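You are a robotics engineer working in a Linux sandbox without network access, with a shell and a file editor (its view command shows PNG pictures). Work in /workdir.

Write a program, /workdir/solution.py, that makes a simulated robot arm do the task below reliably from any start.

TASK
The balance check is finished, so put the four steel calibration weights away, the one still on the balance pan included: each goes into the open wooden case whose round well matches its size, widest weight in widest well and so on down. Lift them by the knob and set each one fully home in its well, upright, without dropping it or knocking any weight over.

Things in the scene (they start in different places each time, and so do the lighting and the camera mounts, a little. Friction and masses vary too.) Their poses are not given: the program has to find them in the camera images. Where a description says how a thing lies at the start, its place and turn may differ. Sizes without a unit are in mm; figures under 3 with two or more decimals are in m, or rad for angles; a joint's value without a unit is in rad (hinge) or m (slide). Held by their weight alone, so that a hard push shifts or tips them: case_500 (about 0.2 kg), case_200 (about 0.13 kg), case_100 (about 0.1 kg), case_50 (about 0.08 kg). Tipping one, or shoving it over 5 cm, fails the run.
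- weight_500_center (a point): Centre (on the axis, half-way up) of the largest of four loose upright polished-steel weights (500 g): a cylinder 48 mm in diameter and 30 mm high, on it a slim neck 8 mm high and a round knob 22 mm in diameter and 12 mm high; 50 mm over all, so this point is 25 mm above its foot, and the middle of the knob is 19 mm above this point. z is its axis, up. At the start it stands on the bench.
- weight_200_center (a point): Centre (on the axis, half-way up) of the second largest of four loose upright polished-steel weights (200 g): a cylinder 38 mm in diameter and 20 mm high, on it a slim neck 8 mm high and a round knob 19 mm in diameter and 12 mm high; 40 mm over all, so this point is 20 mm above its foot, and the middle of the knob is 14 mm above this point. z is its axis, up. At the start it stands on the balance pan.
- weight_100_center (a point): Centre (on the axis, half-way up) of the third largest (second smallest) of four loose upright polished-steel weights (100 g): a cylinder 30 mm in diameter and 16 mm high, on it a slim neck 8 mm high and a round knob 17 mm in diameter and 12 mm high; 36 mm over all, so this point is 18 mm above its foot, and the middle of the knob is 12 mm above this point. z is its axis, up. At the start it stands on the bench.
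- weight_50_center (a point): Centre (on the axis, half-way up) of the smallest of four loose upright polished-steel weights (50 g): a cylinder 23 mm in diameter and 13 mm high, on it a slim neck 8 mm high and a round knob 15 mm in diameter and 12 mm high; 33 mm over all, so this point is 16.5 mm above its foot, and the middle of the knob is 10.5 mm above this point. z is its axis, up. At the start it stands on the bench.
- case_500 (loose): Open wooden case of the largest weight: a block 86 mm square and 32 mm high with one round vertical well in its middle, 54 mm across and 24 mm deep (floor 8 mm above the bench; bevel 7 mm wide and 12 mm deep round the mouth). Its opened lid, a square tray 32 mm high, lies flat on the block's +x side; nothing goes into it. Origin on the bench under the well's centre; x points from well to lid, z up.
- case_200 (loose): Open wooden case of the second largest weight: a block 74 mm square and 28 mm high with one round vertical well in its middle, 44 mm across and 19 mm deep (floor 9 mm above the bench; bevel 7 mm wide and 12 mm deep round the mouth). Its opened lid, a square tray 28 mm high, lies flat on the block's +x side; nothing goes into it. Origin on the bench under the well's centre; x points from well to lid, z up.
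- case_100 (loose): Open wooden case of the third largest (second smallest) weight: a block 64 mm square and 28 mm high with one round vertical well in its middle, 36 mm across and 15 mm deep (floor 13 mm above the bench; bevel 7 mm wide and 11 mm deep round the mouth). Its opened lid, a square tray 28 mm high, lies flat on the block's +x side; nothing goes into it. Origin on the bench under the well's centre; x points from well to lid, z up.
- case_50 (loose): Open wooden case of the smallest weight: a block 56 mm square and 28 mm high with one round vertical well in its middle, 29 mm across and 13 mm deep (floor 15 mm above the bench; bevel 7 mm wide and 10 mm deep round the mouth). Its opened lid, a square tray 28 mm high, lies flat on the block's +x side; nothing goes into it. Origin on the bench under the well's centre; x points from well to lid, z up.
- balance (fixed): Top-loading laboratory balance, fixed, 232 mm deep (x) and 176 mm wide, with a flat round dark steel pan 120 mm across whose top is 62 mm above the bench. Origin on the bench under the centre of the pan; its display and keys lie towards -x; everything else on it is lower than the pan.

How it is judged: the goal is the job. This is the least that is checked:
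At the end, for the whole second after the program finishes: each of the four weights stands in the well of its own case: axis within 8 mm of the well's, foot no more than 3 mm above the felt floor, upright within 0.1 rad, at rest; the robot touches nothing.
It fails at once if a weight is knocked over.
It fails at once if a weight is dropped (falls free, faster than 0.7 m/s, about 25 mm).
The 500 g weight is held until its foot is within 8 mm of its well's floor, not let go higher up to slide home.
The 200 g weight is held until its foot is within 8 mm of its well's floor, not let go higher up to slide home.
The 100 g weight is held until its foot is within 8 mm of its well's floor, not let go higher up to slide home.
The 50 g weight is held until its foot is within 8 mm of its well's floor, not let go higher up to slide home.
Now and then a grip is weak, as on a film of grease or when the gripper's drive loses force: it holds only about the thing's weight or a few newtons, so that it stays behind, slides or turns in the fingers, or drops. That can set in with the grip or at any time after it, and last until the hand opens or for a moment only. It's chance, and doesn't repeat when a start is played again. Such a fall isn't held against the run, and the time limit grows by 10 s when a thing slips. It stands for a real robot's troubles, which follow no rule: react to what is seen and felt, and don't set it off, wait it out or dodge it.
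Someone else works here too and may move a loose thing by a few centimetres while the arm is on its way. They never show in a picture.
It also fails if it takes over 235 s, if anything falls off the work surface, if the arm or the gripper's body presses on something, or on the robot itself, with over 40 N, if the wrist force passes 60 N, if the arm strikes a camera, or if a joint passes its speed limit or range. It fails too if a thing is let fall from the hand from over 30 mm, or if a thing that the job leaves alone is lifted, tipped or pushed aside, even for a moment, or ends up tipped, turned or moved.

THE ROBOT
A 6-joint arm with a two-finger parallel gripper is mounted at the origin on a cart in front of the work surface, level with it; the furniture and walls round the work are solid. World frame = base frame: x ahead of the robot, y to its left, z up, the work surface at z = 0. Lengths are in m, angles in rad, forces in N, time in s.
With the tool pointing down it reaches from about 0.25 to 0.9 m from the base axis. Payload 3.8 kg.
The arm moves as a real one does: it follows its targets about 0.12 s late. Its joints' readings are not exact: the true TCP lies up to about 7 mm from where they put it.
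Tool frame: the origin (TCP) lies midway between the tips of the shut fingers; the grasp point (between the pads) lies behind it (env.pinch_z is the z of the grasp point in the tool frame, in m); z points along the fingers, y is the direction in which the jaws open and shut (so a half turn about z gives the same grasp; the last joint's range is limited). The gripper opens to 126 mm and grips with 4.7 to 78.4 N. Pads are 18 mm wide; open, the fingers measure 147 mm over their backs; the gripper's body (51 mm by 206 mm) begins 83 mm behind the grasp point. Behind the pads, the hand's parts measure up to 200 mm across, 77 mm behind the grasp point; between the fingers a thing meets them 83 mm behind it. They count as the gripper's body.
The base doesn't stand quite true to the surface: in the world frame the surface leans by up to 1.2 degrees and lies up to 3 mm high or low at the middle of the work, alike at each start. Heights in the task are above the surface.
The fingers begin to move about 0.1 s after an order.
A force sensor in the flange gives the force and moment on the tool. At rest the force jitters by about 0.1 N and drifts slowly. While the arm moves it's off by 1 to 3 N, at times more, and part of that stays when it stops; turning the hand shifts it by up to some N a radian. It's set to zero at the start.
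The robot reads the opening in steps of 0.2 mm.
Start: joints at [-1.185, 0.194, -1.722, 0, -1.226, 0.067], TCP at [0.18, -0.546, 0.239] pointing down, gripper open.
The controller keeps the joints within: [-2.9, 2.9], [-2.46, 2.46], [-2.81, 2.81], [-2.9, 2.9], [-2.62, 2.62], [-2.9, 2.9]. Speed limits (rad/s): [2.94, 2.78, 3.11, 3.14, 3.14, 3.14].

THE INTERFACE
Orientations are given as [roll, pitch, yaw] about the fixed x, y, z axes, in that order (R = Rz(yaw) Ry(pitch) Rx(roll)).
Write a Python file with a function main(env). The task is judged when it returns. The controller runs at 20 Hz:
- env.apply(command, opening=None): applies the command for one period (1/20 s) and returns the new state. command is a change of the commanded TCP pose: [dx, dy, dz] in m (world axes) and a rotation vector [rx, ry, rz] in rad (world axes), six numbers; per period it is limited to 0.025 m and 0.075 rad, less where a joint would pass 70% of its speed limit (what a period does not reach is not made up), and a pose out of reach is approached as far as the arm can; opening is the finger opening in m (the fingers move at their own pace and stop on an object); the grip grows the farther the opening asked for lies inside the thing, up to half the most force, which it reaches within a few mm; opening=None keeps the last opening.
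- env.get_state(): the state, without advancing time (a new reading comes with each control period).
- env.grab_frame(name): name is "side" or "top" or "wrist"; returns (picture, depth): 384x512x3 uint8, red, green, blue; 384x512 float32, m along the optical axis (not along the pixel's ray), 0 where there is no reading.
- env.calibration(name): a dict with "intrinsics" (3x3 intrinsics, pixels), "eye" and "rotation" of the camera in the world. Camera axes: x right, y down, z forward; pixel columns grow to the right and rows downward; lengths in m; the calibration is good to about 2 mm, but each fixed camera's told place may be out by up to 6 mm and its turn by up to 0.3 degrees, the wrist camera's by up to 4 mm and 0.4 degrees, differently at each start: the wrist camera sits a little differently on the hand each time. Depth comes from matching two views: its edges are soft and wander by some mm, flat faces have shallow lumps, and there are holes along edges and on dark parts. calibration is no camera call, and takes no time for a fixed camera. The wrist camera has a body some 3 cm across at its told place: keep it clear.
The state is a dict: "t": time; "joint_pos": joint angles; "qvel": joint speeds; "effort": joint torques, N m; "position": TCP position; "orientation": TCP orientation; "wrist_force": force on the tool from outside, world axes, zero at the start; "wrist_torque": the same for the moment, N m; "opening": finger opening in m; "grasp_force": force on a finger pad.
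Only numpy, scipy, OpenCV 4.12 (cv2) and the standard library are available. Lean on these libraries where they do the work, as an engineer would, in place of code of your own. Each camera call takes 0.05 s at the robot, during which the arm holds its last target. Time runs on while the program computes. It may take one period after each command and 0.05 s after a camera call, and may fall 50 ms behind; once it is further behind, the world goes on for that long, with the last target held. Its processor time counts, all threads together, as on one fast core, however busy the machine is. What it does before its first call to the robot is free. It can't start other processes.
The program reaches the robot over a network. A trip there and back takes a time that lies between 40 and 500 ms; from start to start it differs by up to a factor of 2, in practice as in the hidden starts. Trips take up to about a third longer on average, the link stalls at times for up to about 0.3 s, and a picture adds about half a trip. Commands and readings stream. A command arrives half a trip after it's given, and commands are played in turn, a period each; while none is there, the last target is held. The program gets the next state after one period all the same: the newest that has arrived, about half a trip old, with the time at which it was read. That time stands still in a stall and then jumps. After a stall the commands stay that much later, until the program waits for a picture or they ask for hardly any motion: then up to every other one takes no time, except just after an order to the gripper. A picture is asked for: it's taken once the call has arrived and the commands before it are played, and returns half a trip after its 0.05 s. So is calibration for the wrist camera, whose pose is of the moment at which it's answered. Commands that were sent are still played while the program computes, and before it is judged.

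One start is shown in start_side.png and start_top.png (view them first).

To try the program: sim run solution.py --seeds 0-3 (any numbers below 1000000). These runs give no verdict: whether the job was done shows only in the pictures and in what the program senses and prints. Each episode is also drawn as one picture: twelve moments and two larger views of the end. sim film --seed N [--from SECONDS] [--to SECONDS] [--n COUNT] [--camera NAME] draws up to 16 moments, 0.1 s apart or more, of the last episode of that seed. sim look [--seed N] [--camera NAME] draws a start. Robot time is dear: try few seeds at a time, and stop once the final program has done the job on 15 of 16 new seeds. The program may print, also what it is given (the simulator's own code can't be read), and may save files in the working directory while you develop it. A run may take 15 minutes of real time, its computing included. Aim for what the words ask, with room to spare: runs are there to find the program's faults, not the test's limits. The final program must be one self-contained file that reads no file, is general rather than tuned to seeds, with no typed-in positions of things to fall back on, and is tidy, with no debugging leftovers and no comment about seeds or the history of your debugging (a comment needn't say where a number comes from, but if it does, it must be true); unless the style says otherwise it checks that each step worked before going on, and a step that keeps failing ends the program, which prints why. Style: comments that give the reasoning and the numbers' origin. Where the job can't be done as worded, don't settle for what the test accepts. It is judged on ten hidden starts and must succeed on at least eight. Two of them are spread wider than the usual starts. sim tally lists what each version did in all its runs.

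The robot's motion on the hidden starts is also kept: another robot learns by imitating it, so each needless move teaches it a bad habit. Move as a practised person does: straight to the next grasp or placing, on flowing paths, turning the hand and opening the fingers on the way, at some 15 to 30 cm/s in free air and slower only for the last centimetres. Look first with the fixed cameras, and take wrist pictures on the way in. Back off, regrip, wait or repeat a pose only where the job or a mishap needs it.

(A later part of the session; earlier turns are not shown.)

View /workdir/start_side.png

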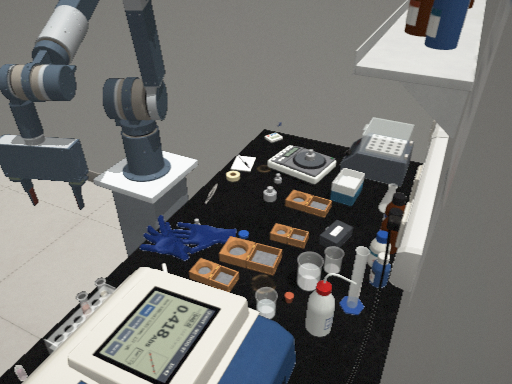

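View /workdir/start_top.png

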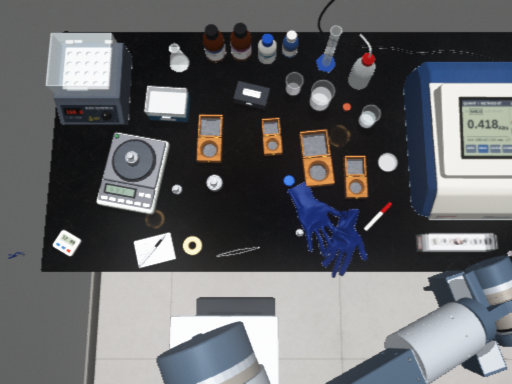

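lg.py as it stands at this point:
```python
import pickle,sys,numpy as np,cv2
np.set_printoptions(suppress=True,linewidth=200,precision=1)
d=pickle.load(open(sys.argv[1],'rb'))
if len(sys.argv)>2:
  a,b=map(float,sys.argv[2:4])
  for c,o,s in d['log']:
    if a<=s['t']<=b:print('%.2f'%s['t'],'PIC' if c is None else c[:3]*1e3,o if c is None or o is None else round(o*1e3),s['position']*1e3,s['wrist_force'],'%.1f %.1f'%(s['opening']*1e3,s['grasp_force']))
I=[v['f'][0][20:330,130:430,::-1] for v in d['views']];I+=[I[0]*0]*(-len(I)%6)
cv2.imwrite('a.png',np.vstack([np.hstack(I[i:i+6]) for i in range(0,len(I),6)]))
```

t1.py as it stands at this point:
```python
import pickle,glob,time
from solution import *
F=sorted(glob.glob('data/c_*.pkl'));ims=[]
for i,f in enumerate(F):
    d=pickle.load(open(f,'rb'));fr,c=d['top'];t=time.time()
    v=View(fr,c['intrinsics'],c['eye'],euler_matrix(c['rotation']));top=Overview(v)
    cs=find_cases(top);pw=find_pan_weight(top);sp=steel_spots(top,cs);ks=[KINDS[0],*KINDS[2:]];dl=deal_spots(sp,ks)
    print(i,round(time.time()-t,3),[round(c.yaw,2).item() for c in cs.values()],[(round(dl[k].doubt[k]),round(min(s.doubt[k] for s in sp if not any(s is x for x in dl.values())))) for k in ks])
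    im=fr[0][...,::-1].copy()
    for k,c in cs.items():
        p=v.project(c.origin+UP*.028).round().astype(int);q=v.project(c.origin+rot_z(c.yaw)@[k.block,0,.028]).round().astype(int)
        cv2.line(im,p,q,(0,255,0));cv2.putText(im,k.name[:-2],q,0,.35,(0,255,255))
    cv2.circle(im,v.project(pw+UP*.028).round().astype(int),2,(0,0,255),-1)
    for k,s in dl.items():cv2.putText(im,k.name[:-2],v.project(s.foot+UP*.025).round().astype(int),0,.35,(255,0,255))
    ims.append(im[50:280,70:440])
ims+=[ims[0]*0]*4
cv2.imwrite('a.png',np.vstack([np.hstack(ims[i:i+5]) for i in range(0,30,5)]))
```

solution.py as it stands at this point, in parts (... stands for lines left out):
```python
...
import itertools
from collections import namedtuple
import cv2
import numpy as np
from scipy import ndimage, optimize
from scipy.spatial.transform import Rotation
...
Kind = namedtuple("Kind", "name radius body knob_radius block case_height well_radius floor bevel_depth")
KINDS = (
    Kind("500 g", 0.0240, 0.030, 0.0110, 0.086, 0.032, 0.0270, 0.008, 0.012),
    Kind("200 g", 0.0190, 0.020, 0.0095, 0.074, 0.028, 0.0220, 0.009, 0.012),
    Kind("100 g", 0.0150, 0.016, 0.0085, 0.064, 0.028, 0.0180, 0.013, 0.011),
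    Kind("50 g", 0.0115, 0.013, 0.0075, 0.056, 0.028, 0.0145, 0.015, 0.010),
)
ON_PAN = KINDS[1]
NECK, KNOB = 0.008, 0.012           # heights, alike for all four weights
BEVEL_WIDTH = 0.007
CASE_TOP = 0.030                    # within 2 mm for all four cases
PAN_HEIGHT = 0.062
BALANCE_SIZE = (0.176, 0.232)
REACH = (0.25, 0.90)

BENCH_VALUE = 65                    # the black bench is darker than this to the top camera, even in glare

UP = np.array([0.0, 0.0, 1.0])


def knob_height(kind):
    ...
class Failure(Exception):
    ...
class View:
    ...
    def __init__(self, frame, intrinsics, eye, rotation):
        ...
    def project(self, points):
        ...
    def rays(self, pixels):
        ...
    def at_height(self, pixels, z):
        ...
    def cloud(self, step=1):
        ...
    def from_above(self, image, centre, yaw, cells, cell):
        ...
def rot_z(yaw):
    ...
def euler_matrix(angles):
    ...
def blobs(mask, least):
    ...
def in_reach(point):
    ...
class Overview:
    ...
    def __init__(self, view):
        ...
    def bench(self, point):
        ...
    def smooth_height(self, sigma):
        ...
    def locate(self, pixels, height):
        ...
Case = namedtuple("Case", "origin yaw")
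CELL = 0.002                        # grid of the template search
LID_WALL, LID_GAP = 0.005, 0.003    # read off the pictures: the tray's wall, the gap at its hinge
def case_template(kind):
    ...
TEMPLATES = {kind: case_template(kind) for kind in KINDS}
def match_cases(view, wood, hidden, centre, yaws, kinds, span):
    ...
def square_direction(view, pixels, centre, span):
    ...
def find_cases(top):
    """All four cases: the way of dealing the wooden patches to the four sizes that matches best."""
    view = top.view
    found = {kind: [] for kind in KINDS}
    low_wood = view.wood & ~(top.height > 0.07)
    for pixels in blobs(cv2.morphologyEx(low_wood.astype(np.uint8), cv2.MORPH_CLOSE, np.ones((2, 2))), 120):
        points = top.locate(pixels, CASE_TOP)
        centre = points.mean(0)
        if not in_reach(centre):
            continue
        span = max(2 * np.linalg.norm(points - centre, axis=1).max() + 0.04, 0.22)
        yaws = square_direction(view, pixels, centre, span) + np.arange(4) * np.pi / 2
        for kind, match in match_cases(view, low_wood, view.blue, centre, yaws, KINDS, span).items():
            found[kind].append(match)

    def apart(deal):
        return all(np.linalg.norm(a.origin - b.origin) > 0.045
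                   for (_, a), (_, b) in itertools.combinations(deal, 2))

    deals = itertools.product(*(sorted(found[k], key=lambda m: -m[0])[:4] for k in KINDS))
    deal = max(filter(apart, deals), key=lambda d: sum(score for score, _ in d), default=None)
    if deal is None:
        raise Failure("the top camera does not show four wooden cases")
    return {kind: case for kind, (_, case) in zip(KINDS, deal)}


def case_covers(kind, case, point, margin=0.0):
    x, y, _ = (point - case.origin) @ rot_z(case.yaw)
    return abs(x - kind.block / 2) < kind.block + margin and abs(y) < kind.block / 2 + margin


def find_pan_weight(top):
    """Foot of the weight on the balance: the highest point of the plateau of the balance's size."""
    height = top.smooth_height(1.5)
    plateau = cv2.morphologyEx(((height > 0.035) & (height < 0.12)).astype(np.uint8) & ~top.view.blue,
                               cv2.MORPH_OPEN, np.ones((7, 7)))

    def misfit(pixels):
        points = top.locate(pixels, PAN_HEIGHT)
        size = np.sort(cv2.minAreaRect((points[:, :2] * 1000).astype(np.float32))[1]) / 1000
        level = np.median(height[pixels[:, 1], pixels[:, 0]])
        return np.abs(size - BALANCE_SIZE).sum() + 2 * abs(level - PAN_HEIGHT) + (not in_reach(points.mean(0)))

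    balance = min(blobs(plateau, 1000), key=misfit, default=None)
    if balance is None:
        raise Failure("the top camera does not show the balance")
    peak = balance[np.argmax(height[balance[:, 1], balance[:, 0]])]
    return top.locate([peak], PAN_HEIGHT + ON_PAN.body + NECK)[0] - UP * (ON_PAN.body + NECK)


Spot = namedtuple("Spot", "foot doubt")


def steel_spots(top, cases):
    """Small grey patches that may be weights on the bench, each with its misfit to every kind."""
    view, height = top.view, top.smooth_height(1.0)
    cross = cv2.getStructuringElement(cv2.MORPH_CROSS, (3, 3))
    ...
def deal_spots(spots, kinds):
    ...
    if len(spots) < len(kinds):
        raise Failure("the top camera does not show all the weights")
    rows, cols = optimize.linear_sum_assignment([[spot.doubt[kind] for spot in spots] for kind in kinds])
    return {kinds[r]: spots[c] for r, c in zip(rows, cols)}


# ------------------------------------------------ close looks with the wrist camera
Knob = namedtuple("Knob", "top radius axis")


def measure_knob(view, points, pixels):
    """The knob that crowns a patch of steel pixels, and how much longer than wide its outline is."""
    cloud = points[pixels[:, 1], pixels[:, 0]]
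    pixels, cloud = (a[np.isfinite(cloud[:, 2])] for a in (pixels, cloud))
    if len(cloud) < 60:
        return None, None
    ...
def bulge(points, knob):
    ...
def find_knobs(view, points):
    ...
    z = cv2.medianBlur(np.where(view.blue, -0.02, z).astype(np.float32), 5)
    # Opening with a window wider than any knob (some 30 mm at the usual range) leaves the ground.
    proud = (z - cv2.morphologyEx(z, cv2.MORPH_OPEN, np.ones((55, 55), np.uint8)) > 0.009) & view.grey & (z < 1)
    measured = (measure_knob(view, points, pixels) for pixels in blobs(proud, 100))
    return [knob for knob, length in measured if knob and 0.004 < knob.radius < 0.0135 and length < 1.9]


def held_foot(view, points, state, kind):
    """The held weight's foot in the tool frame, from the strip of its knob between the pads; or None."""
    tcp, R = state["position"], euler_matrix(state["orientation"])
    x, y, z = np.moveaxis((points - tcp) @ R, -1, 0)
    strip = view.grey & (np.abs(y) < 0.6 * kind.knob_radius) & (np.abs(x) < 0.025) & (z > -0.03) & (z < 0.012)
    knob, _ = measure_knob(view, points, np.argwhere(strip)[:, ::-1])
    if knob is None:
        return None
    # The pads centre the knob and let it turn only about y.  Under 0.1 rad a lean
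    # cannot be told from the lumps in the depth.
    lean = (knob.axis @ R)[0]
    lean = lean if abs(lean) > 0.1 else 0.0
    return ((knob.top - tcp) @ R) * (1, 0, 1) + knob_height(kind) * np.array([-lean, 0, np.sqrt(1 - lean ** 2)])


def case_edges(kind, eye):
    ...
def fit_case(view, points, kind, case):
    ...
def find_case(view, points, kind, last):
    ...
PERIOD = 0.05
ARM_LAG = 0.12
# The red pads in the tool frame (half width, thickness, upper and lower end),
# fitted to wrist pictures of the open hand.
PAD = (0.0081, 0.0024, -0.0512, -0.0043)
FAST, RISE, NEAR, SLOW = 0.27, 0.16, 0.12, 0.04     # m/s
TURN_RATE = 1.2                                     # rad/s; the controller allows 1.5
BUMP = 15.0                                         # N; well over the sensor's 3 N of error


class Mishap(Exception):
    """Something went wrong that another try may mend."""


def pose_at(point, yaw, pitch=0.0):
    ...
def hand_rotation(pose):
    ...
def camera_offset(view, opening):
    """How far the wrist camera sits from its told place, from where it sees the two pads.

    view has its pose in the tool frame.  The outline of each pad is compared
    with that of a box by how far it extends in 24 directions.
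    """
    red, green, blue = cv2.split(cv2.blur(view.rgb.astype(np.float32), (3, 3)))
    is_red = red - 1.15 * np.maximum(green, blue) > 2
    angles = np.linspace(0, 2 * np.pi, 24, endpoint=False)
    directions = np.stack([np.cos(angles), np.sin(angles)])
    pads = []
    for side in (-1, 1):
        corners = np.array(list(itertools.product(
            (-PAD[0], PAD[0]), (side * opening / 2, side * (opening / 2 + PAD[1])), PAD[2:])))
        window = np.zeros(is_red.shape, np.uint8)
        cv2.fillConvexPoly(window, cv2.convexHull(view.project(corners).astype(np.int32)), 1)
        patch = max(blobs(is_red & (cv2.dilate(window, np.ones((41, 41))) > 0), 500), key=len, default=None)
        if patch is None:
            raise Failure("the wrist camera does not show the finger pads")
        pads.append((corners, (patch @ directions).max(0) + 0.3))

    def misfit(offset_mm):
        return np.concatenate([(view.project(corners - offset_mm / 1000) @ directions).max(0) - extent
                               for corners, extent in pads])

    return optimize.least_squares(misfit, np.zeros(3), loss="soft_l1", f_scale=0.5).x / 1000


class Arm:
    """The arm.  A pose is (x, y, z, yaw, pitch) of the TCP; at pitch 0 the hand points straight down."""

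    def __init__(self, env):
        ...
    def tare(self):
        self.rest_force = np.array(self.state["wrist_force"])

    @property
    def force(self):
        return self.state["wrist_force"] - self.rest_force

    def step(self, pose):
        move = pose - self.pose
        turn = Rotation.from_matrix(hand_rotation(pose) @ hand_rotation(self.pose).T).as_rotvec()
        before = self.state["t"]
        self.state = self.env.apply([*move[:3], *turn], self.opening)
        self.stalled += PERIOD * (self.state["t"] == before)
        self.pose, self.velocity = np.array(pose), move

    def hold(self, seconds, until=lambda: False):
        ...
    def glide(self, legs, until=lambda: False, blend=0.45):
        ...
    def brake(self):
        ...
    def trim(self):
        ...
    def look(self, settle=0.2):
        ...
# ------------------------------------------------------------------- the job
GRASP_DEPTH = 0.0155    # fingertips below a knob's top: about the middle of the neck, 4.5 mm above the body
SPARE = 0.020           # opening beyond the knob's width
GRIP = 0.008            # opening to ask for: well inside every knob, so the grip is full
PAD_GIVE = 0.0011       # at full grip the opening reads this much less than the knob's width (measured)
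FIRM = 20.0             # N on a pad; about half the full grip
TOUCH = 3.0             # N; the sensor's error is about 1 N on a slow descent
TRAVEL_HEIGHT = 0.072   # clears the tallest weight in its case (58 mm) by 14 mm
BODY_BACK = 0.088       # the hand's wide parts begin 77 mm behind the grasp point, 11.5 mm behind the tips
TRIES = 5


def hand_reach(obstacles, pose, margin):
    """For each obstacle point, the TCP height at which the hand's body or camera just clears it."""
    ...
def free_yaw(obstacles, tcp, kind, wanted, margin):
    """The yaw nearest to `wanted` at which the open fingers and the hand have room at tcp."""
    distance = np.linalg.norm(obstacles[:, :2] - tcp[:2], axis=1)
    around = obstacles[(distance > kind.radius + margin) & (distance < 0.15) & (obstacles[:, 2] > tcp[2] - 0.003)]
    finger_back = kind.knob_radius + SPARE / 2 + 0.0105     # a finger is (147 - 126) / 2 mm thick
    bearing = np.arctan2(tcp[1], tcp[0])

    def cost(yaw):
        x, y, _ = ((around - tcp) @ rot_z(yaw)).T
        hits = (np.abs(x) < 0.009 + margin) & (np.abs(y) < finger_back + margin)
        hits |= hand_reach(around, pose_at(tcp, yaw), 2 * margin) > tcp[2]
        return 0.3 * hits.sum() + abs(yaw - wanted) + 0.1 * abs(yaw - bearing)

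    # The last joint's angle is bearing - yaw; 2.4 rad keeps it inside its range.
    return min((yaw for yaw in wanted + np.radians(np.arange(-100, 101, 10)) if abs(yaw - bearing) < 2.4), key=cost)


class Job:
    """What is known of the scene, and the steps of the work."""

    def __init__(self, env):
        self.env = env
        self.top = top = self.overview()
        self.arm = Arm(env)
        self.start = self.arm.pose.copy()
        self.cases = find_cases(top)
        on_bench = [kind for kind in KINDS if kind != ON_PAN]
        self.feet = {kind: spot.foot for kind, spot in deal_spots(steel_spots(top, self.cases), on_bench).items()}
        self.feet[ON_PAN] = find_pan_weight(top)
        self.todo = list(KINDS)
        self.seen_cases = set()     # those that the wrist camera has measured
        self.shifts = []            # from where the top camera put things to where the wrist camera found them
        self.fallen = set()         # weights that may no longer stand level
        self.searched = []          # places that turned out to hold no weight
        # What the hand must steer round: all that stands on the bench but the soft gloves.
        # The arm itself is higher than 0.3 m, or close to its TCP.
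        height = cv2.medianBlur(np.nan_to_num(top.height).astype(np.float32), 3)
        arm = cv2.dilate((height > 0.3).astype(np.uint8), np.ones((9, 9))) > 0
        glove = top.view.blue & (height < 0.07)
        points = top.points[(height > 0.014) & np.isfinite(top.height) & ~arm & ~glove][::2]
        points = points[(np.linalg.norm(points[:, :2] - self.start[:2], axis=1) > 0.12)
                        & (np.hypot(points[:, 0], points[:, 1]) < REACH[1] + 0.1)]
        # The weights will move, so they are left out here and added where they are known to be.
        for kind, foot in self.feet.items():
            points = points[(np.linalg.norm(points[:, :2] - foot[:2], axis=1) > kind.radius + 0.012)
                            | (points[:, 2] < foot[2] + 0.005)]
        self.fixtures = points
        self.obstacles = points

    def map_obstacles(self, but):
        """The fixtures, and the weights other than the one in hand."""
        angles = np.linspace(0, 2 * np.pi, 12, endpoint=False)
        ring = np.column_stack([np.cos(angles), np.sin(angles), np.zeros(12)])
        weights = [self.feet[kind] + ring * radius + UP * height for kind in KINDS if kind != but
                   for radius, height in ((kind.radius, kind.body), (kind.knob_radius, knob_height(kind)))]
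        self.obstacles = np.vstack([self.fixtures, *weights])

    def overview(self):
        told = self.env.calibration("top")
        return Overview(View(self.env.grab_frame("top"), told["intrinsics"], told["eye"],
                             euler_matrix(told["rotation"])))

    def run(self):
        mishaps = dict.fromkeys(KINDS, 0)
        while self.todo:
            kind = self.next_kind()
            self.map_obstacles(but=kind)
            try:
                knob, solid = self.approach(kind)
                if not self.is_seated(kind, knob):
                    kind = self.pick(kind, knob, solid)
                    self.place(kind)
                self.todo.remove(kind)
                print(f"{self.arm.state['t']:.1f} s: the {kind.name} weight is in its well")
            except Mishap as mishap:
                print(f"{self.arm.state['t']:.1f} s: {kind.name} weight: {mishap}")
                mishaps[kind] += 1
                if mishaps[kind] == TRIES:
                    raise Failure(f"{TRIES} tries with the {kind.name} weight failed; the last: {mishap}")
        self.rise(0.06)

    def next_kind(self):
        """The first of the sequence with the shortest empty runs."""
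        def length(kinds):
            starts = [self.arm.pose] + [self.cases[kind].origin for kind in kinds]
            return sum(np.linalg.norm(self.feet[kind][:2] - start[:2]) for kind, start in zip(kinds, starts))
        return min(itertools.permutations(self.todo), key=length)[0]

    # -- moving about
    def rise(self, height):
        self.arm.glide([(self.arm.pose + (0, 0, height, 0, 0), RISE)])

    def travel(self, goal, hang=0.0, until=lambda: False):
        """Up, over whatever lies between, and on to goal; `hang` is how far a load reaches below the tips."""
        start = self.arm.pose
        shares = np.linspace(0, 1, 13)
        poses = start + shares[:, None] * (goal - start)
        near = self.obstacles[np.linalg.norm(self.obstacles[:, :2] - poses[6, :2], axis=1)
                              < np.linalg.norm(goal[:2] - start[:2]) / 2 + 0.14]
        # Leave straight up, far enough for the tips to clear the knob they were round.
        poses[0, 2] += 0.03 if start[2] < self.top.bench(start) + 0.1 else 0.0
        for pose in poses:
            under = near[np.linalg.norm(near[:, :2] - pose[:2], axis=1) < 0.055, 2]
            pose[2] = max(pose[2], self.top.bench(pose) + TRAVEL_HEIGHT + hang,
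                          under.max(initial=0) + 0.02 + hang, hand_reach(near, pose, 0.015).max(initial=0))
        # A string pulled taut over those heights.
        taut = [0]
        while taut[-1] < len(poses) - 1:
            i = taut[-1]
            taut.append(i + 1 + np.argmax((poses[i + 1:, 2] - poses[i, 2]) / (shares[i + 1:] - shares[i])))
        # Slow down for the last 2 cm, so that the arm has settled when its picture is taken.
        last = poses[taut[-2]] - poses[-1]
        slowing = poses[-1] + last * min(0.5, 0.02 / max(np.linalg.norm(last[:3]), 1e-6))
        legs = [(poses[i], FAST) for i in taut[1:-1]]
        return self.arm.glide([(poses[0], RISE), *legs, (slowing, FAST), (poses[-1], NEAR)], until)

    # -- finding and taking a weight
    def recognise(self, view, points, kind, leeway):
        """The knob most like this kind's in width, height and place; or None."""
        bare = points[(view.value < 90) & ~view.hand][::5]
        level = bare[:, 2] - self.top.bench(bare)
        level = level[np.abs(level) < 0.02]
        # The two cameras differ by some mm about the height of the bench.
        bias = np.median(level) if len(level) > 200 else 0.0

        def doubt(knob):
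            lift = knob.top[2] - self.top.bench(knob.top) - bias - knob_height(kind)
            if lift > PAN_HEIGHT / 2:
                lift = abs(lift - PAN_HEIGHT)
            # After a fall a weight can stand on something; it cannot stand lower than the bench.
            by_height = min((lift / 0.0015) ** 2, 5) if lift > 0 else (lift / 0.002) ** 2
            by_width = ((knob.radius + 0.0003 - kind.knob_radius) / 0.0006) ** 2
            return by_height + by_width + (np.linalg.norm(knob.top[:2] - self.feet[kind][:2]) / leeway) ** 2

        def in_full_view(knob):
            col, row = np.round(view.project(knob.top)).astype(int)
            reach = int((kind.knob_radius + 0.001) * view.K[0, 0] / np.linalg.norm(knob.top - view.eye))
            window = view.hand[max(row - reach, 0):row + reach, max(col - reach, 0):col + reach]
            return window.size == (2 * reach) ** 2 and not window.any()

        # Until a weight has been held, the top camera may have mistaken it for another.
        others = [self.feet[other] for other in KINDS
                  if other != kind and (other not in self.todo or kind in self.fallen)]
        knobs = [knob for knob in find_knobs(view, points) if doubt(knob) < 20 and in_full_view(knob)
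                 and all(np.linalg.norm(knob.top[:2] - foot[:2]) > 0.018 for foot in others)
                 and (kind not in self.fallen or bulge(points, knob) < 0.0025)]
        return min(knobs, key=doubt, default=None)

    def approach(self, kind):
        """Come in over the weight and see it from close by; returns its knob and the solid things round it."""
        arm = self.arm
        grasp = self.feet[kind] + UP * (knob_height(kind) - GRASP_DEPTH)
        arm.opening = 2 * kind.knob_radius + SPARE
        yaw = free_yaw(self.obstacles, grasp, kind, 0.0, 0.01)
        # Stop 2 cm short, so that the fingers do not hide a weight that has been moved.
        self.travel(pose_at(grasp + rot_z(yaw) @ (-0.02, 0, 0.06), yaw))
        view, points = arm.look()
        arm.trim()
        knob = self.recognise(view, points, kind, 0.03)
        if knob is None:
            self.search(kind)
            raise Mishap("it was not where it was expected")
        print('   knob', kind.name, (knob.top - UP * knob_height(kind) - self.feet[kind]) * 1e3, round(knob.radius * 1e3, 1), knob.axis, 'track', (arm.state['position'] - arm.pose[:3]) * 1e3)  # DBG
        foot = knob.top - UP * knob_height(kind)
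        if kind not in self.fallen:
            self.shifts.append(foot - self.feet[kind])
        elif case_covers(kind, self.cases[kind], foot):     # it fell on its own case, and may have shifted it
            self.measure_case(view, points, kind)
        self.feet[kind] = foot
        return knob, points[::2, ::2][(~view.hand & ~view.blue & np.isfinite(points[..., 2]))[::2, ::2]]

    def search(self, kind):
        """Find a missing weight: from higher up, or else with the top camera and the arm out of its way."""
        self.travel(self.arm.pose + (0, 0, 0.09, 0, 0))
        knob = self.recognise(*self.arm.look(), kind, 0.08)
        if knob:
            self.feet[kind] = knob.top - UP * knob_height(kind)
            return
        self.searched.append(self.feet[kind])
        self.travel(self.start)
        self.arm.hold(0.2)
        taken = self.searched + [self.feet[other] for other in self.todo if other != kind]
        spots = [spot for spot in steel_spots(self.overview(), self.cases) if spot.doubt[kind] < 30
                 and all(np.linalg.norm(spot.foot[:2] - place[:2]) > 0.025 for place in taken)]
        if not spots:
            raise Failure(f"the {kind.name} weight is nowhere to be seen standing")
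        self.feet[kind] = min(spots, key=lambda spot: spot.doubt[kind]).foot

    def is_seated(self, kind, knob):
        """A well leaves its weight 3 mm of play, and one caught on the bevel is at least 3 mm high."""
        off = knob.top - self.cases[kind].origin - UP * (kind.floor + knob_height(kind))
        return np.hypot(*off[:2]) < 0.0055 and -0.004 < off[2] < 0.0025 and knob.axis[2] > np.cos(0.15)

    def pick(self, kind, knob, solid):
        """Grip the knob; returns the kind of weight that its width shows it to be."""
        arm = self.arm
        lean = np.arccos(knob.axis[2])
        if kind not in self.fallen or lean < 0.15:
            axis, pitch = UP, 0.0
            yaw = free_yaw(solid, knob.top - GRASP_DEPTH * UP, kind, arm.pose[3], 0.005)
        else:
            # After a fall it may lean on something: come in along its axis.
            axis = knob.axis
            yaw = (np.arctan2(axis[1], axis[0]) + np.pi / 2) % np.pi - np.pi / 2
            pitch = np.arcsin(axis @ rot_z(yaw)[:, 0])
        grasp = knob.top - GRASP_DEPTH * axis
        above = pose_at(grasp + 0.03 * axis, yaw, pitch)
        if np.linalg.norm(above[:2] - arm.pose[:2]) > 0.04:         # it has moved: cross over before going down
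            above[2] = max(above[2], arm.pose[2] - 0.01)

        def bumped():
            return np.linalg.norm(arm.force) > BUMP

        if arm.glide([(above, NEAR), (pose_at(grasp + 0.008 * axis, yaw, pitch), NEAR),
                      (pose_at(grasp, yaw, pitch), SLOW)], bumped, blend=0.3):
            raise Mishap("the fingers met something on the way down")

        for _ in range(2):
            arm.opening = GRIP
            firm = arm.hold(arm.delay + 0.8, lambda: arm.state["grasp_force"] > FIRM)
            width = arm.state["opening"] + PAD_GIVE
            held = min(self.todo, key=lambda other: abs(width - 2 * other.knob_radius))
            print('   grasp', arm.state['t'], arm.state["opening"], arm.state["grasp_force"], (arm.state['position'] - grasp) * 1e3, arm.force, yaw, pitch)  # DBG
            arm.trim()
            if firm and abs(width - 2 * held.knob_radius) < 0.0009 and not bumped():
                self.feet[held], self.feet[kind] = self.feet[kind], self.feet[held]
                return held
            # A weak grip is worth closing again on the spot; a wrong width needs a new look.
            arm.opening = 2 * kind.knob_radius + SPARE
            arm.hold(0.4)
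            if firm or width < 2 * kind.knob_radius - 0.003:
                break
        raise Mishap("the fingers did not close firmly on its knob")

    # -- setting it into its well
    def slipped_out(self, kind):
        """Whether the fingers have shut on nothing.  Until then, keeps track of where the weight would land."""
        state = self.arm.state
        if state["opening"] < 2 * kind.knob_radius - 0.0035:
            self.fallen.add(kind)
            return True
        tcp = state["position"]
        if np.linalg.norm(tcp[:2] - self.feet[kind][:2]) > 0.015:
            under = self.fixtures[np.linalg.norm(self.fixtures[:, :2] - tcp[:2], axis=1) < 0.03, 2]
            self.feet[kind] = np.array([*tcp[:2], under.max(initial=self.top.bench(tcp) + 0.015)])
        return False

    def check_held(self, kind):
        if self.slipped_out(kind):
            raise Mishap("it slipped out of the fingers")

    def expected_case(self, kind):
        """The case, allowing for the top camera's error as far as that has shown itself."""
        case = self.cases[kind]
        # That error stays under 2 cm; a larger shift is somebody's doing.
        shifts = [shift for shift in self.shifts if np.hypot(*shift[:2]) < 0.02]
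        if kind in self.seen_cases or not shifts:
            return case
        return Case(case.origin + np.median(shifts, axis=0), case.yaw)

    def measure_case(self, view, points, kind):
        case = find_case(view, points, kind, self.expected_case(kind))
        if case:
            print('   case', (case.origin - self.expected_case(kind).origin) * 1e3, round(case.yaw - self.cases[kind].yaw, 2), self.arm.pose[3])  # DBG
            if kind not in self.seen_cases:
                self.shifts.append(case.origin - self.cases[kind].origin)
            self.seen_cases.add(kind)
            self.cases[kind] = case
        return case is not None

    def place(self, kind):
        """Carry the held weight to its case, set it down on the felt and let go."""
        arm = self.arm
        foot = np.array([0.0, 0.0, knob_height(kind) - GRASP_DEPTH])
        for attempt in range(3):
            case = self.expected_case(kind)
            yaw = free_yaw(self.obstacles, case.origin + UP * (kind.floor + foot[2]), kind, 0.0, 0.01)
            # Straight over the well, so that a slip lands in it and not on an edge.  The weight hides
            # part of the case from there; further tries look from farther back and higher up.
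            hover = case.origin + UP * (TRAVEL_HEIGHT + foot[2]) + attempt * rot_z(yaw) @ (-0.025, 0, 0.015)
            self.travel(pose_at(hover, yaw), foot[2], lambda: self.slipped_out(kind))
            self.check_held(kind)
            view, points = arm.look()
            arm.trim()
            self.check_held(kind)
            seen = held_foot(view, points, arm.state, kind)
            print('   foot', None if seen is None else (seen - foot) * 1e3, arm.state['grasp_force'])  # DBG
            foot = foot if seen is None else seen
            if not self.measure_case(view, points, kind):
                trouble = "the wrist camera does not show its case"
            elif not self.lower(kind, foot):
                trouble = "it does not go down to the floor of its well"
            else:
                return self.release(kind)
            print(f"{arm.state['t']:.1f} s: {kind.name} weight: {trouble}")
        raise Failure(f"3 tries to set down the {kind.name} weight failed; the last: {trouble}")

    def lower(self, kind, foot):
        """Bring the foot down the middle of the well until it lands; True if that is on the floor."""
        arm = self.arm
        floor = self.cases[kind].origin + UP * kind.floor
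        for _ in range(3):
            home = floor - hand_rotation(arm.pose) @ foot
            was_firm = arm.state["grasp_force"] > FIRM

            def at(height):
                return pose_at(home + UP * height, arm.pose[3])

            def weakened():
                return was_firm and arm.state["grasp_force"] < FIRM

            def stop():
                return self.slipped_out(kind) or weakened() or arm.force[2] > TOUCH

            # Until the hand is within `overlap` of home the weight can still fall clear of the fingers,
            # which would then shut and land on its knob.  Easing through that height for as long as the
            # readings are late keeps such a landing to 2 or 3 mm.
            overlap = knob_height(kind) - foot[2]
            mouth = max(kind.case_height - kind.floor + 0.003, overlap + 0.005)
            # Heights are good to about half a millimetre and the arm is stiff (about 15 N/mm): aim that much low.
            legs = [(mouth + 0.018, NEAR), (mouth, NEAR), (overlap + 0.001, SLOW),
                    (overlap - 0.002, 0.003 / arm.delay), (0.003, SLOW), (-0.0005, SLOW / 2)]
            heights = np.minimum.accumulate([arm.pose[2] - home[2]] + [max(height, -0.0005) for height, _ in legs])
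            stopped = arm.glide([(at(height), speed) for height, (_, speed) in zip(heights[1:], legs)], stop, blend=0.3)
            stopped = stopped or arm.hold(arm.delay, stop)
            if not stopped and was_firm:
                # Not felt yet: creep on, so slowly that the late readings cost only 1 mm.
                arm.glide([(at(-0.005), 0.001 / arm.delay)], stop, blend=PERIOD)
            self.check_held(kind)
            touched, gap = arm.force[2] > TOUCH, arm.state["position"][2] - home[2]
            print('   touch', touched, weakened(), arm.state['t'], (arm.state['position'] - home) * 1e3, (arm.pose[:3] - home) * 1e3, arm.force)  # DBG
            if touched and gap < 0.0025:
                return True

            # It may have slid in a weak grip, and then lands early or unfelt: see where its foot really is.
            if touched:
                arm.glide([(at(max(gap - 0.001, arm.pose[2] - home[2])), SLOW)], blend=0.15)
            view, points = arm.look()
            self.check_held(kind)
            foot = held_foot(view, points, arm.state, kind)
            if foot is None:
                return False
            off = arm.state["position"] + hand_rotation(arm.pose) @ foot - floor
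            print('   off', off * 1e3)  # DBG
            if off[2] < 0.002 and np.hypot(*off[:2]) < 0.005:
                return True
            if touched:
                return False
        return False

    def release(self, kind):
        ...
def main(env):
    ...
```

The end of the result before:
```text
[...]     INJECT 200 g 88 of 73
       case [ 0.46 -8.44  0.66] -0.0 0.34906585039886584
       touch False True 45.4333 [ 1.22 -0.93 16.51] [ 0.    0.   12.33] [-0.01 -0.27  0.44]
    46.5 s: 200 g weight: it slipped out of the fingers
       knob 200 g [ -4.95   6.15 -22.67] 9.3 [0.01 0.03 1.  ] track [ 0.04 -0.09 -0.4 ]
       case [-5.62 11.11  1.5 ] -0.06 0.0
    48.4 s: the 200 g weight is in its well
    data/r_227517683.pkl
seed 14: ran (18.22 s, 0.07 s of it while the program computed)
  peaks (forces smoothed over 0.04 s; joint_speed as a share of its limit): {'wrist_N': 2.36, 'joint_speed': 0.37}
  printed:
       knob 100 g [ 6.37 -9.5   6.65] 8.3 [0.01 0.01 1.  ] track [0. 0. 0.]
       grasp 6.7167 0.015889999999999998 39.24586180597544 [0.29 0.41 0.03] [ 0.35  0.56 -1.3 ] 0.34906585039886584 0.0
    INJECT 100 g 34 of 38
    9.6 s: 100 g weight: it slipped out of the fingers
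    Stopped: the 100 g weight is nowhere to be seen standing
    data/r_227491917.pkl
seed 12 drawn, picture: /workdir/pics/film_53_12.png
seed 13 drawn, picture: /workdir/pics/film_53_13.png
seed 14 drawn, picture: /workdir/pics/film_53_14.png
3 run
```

```bash
cd /workdir; python3 - <<'E'
s=open('solution.py').read()
def rep(a,b):
    global s
    assert s.count(a)==1,(a,s.count(a));s=s.replace(a,b)
i=s.index("def find_pan_weight");j=s.index("Spot = namedtuple")
s=s[:i]+'''def find_pan_weight(top):
    """Foot of the weight on the balance: the highest bump whose surroundings are all at about the pan's height."""
    height = top.smooth_height(1.5)
    ring = cv2.circle(np.zeros((21, 21), np.uint8), (10, 10), 10, 1)       # 3 cm from the middle
    lowest, highest = cv2.erode(height, ring), cv2.dilate(height, ring)
    on_pan = (lowest > PAN_HEIGHT - 0.022) & (highest < PAN_HEIGHT + 0.016)
    on_pan &= np.hypot(top.points[..., 0], top.points[..., 1]) < REACH[1]
    _, bump, _, peak = cv2.minMaxLoc(np.where(on_pan, height - highest, 0))
    if bump < 0.008:
        raise Failure("the top camera shows no weight on the balance")
    return top.locate([peak], PAN_HEIGHT + ON_PAN.body + NECK)[0] - UP * (ON_PAN.body + NECK)


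'''+s[j:]
rep("BALANCE_SIZE = (0.176, 0.232)\n","")
# lean compensation
rep('''    """The held weight's foot in the tool frame, from the strip of its knob between the pads; or None."""''','''    """How the weight sits in the fingers, from the strip of its knob between the pads; or None."""''')
rep("def held_foot(","def find_hold(")
rep('''Knob = namedtuple("Knob", "top radius axis")
''','''Knob = namedtuple("Knob", "top radius axis")
Hold = namedtuple("Hold", "foot pitch")     # foot in the tool frame; the hand's pitch that sets the weight upright
''')
rep("""    return ((knob.top - tcp) @ R) * (1, 0, 1) + knob_height(kind) * np.array([-lean, 0, np.sqrt(1 - lean ** 2)])
""","""    down = np.array([-lean, 0, np.sqrt(1 - lean ** 2)])
    return Hold(((knob.top - tcp) @ R) * (1, 0, 1) + knob_height(kind) * down, -np.arcsin(lean))
""")
i=s.index("        foot = np.array([0.0, 0.0, knob_height(kind) - GRASP_DEPTH])");j=s.index("            if not self.measure_case(view, points, kind):")
s=s[:i]+'''        hold = Hold(UP * (knob_height(kind) - GRASP_DEPTH), 0.0)
        for attempt in range(3):
            case, hang = self.expected_case(kind), hold.foot[2]
            # The fingers stay over the case's own block: only tall neighbours matter.
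            tall = self.obstacles[self.obstacles[:, 2] > case.origin[2] + BODY_BACK]
            yaw = free_yaw(tall, case.origin + UP * (kind.floor + hang), kind, 0.0, 0.01)
            # Straight over the well, so that a slip lands in it and not on an edge.  The weight hides
            # part of the case from there; further tries look from farther back and higher up.
            hover = case.origin + UP * (TRAVEL_HEIGHT + hang) + attempt * rot_z(yaw) @ (-0.025, 0, 0.015)
            self.travel(pose_at(hover, yaw), hang, lambda: self.slipped_out(kind))
            self.check_held(kind)
            view, points = arm.look()
            arm.trim()
            self.check_held(kind)
            hold = find_hold(view, points, arm.state, kind) or hold
            print('   foot', (hold.foot - UP * (knob_height(kind) - GRASP_DEPTH)) * 1e3, hold.pitch, arm.state['grasp_force'])  # DBG
'''+s[j:]
rep("self.lower(kind, foot)","self.lower(kind, hold)")
rep("def lower(self, kind, foot)","def lower(self, kind, hold)")
rep("            home = floor - hand_rotation(arm.pose) @ foot\n","            yaw = arm.pose[3]\n            home = floor - hand_rotation(pose_at(floor, yaw, hold.pitch)) @ hold.foot\n")
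rep("return pose_at(home + UP * height, arm.pose[3])","return pose_at(home + UP * height, yaw, hold.pitch)")
rep("knob_height(kind) - foot[2]","knob_height(kind) - hold.foot[2]")
rep("""            foot = held_foot(view, points, arm.state, kind)
            if foot is None:""","""            hold = find_hold(view, points, arm.state, kind)
            if hold is None:""")
rep("hand_rotation(arm.pose) @ foot - floor","hand_rotation(arm.pose) @ hold.foot - floor")
# drift
rep('''    def map_obstacles(self, but):''','''    def top_error(self):
        """What the wrist camera has had to add to the top camera's places so far."""
        # That error stays under 2 cm; a larger shift is somebody's doing.
        shifts = [shift for shift in self.shifts if np.hypot(*shift[:2]) < 0.02]
        return np.median(shifts, axis=0) if shifts else np.zeros(3)

    def map_obstacles(self, but):''')
rep("np.vstack([self.fixtures, *weights])","np.vstack([self.fixtures + self.top_error(), *weights])")
i=s.index('''        """The case, allowing''');j=s.index("    def measure_case")
s=s[:i]+'''        case = self.cases[kind]
        return case if kind in self.seen_cases else Case(case.origin + self.top_error(), case.yaw)

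'''+s[j:]
rep("""        return self.arm.glide([(poses[0], RISE), *legs, (slowing, FAST), (poses[-1], NEAR)], until)
""","""
        def struck():
            # Near the start the late readings may still show the last contact.
            return np.linalg.norm(self.arm.state["position"] - start[:3]) > 0.02 and self.arm.feels(STRIKE)

        self.arm.glide([(poses[0], RISE), *legs, (slowing, FAST), (poses[-1], NEAR)], lambda: until() or struck())
        if struck():
            raise Failure("the hand ran into something on its way")
""")
rep("""    def step(self, pose):""","""    def feels(self, limit):
        return np.linalg.norm(self.force) > limit

    def step(self, pose):""")
rep("""
        def bumped():
            return np.linalg.norm(arm.force) > BUMP

""","")
rep("SLOW)], bumped, blend=0.3)","SLOW)], lambda: arm.feels(BUMP), blend=0.3)")
rep("not bumped()","not arm.feels(BUMP)")
rep("BUMP = 15.0                                         # N; well over the sensor's 3 N of error\n","")
rep("TRAVEL_HEIGHT = ","BUMP = 15.0             # N; well over the sensor's 3 N of error in motion\nSTRIKE = 25.0           # N; leaves room for a 5 N load and for the drift when the hand turns\nTRAVEL_HEIGHT = ")
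rep("""            raise Failure("the wrist camera does not show the finger pads")
""","""            return np.zeros(3)
""")
rep("""    return optimize.least_squares(misfit, np.zeros(3), loss="soft_l1", f_scale=0.5).x / 1000
""","""    offset = optimize.least_squares(misfit, np.zeros(3), loss="soft_l1", f_scale=0.5).x / 1000
    return offset if np.linalg.norm(offset) < 0.007 else np.zeros(3)
""")
rep("""    with that of a box by how far it extends in 24 directions.
""","""    with that of a box by how far it extends in 24 directions.  The told place is
    good to 4 mm, and is kept if the pads are not seen or the answer is far beyond that.
""")
open('solution.py','w').write(s)
E
cat > t9.py <<'E'
import pickle,glob,solution
from solution import *
src=open('solution.py').read().replace("    deal = max(filter(apart, deals),","    deals=list(deals);S=sorted((sum(a for a,_ in d) for d in filter(apart,deals)),reverse=True);print('margin %.2f'%(S[0]-S[1]),end=' ')\n    deal = max(filter(apart, deals),").replace("    if bump < 0.008","    print('bump %.0f'%(bump*1e3),end=' ')\n    if bump < 0.008")
exec(src)
for f in sorted(glob.glob('data/c_*.pkl')):
    fr,c=pickle.load(open(f,'rb'))['top'];top=Overview(View(fr,c['intrinsics'],c['eye'],euler_matrix(c['rotation'])));find_cases(top);print(find_pan_weight(top).round(3))
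E
python3 t9.py; python3 lg.py data/r_227491917.pkl
```

View /workdir/a.png

```text
margin 0.33 bump 27 [0.609 0.266 0.056]
margin 0.48 bump 24 [0.597 0.325 0.059]
margin 0.38 bump 23 [0.577 0.257 0.061]
margin 0.35 bump 30 [0.573 0.256 0.062]
margin 0.46 bump 23 [0.633 0.269 0.054]
margin 0.40 bump 26 [0.591 0.285 0.054]
margin 0.43 bump 29 [0.618 0.272 0.063]
margin 0.40 bump 30 [0.608 0.302 0.071]
margin 0.40 bump 23 [0.6   0.304 0.063]
margin 0.33 bump 24 [0.578 0.256 0.062]
margin 0.34 bump 26 [0.598 0.271 0.059]
margin 0.39 bump 26 [0.55  0.263 0.062]
margin 0.29 bump 25 [0.623 0.256 0.05 ]
margin 0.36 bump 28 [0.588 0.292 0.059]
margin 0.46 bump 25 [0.598 0.325 0.059]
margin 0.39 bump 24 [0.604 0.26  0.063]
margin 0.54 bump 22 [0.588 0.279 0.059]
margin 0.39 bump 26 [0.614 0.276 0.055]
margin 0.28 bump 26 [0.57  0.24  0.055]
margin 0.47 bump 21 [0.624 0.253 0.054]
margin 0.31 bump 22 [0.6   0.234 0.056]
margin 0.34 bump 24 [0.578 0.257 0.057]
margin 0.29 bump 26 [0.587 0.267 0.065]
margin 0.39 bump 26 [0.582 0.287 0.058]
margin 0.35 bump 24 [0.586 0.275 0.054]
margin 0.35 bump 23 [0.591 0.267 0.059]
```

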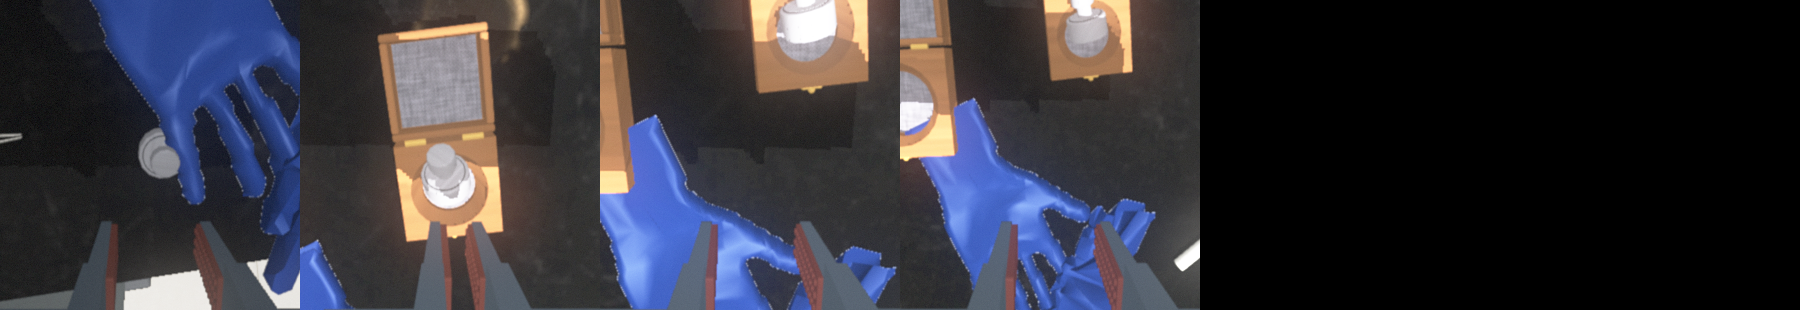

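```bash
cd /workdir; python3 - <<'E'
s=open('solution.py').read()
def rep(a,b):
    global s
    assert s.count(a)==1,(a,s.count(a));s=s.replace(a,b)
i=s.index("    def slipped_out");j=s.index("    def expected_case")
s=s[:i]+'''    def slipped_out(self, kind):
        """Whether the fingers have shut on nothing; notes where they were when that began."""
        state = self.arm.state
        if state["opening"] > 2 * kind.knob_radius - 0.0035:
            self.last_held, self.first_empty = state["position"], None
        elif self.first_empty is None:
            self.first_empty = state["position"]
        return self.first_empty is not None

    def check_held(self, kind):
        if not self.slipped_out(kind):
            return
        # Readings are missed while a picture is awaited; of that time, most is spent at the later place.
        place = 0.3 * self.last_held + 0.7 * self.first_empty
        if np.linalg.norm(place[:2] - self.feet[kind][:2]) > 0.015:       # or else it stayed behind
            under = self.fixtures[np.linalg.norm(self.fixtures[:, :2] - place[:2], axis=1) < 0.03, 2]
            self.feet[kind] = np.array([*place[:2], under.max(initial=self.top.bench(place) + 0.015)])
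        self.fallen.add(kind)
        raise Mishap("it slipped out of the fingers")

'''+s[j:]
rep("        self.searched = []  ","        self.last_held, self.first_empty = self.start[:3], None\n        self.searched = []  ")
rep("""        hold = Hold(UP * (knob_height(kind) - GRASP_DEPTH), 0.0)
""","""        self.check_held(kind)
        hold = Hold(UP * (knob_height(kind) - GRASP_DEPTH), 0.0)
""")
rep("""            return by_height + by_width + (np""","""            return by_height + by_width + (np""")
rep("bulge(points, knob) < 0.0025)]","knob.axis[2] > 0.5 and bulge(points, knob) < 0.0025)]")
open('solution.py','w').write(s)
E
sed -i 's/held_foot(w,P,v\[.s.\],k)/find_hold(w,P,v["s"],k).foot/' t4.py
sed 's/int(_r.uniform(LO(d),42+d\/.27\*20))/int(15.6+d\/.27*20)/' inj.txt > inj2.txt; cat solution.py rec.txt inj2.txt > devinj.py; sim run devinj.py --seeds 14-15 | grep -v "fit"
```

```text
seed 14: ran (17.82 s, 0.06 s of it while the program computed)
  peaks (forces smoothed over 0.04 s; joint_speed as a share of its limit): {'wrist_N': 5.49, 'joint_speed': 0.23}
  printed:
       knob 100 g [ 6.49 -9.55  6.57] 8.3 [0.02 0.04 1.  ] track [0. 0. 0.]
       grasp 6.5583 0.015889999999999998 39.21046458184719 [ 1.05 -0.09  0.5 ] [-0.8   0.41 -0.99] -2.7755575615628914e-17 0.0
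    INJECT 100 g 33 of 38
    9.4 s: 100 g weight: it slipped out of the fingers
    Stopped: the 100 g weight is nowhere to be seen standing
    data/r_227617813.pkl
seed 15: ran (42.43 s, 0.29 s of it while the program computed)
  peaks (forces smoothed over 0.04 s; joint_speed as a share of its limit): {'wrist_N': 6.49, 'joint_speed': 0.23}
  printed:
       knob 200 g [ 3.71  1.94 -0.98] 9.5 [-0.03  0.02  1.  ] track [0. 0. 0.]
       grasp 8.6833 0.017932999999999998 39.42534992471337 [0.44 0.7  0.53] [ 0.36  0.35 -1.48] 0.0 0.0
    INJECT 200 g 36 of 41
    11.5 s: 200 g weight: it slipped out of the fingers
       knob 200 g [ 18.5  -20.95 -24.62] 8.4 [-0.04  0.    1.  ] track [-0.44  0.38 -0.21]
       case [7.04 0.56 0.4 ] 0.0 0.0
    13.4 s: the 200 g weight is in its well
       knob 500 g [ 5.25  0.98 -0.65] 10.5 [-0.01 -0.02  1.  ] track [ 0.55 -0.2   0.05]
       grasp 17.075 0.021110999999999998 39.40457311458886 [0.45 0.21 0.34] [ 1.69  4.21 -4.37] 0.0 0.0
    INJECT 500 g 50 of 54
    20.8 s: 500 g weight: it slipped out of the fingers
       knob 500 g [  2.63 -29.97 -24.53] 10.4 [-0.01  0.03  1.  ] track [ 0.23 -0.25  1.63]
       case [-1.22 -2.87  0.48] -0.04 0.0
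    22.4 s: the 500 g weight is in its well
       knob 100 g [ 8.22 -6.5   0.78] 8.4 [-0.01 -0.02  1.  ] track [-0.13  0.19 -0.58]
       grasp 26.075 0.016117 39.51150108128786 [ 0.45 -0.27  0.21] [ 0.97  1.22 -0.7 ] 0.0 0.0
    INJECT 100 g 27 of 32
    28.7 s: 100 g weight: it slipped out of the fingers
       knob 100 g [  5.28  20.11 -20.03] 8.2 [ 0.03 -0.05  1.  ] track [-1.05 -0.43 -0.79]
       case [ 2.65 -2.13 -0.02] -0.0 0.0
    30.5 s: the 100 g weight is in its well
       knob 50 g [ 5.77  0.7  -1.76] 7.0 [-0.    0.04  1.  ] track [-0.16 -0.25 -0.57]
       grasp 34.4 0.013847 39.20021049678326 [0.44 0.09 0.03] [-0.24 -0.54  0.3 ] 0.0 0.0
    INJECT 50 g 47 of 51
    38.0 s: 50 g weight: it slipped out of the fingers
       knob 50 g [ -2.11 -30.27 -31.83] 7.0 [0.   0.06 1.  ] track [-0.9   0.02  0.35]
       case [-2.84 -7.91  0.65] 0.01 0.0
    39.8 s: the 50 g weight is in its well
    data/r_227644809.pkl
seed 14 drawn, picture: /workdir/pics/film_55_14.png
seed 15 drawn, picture: /workdir/pics/film_55_15.png
2 run
```

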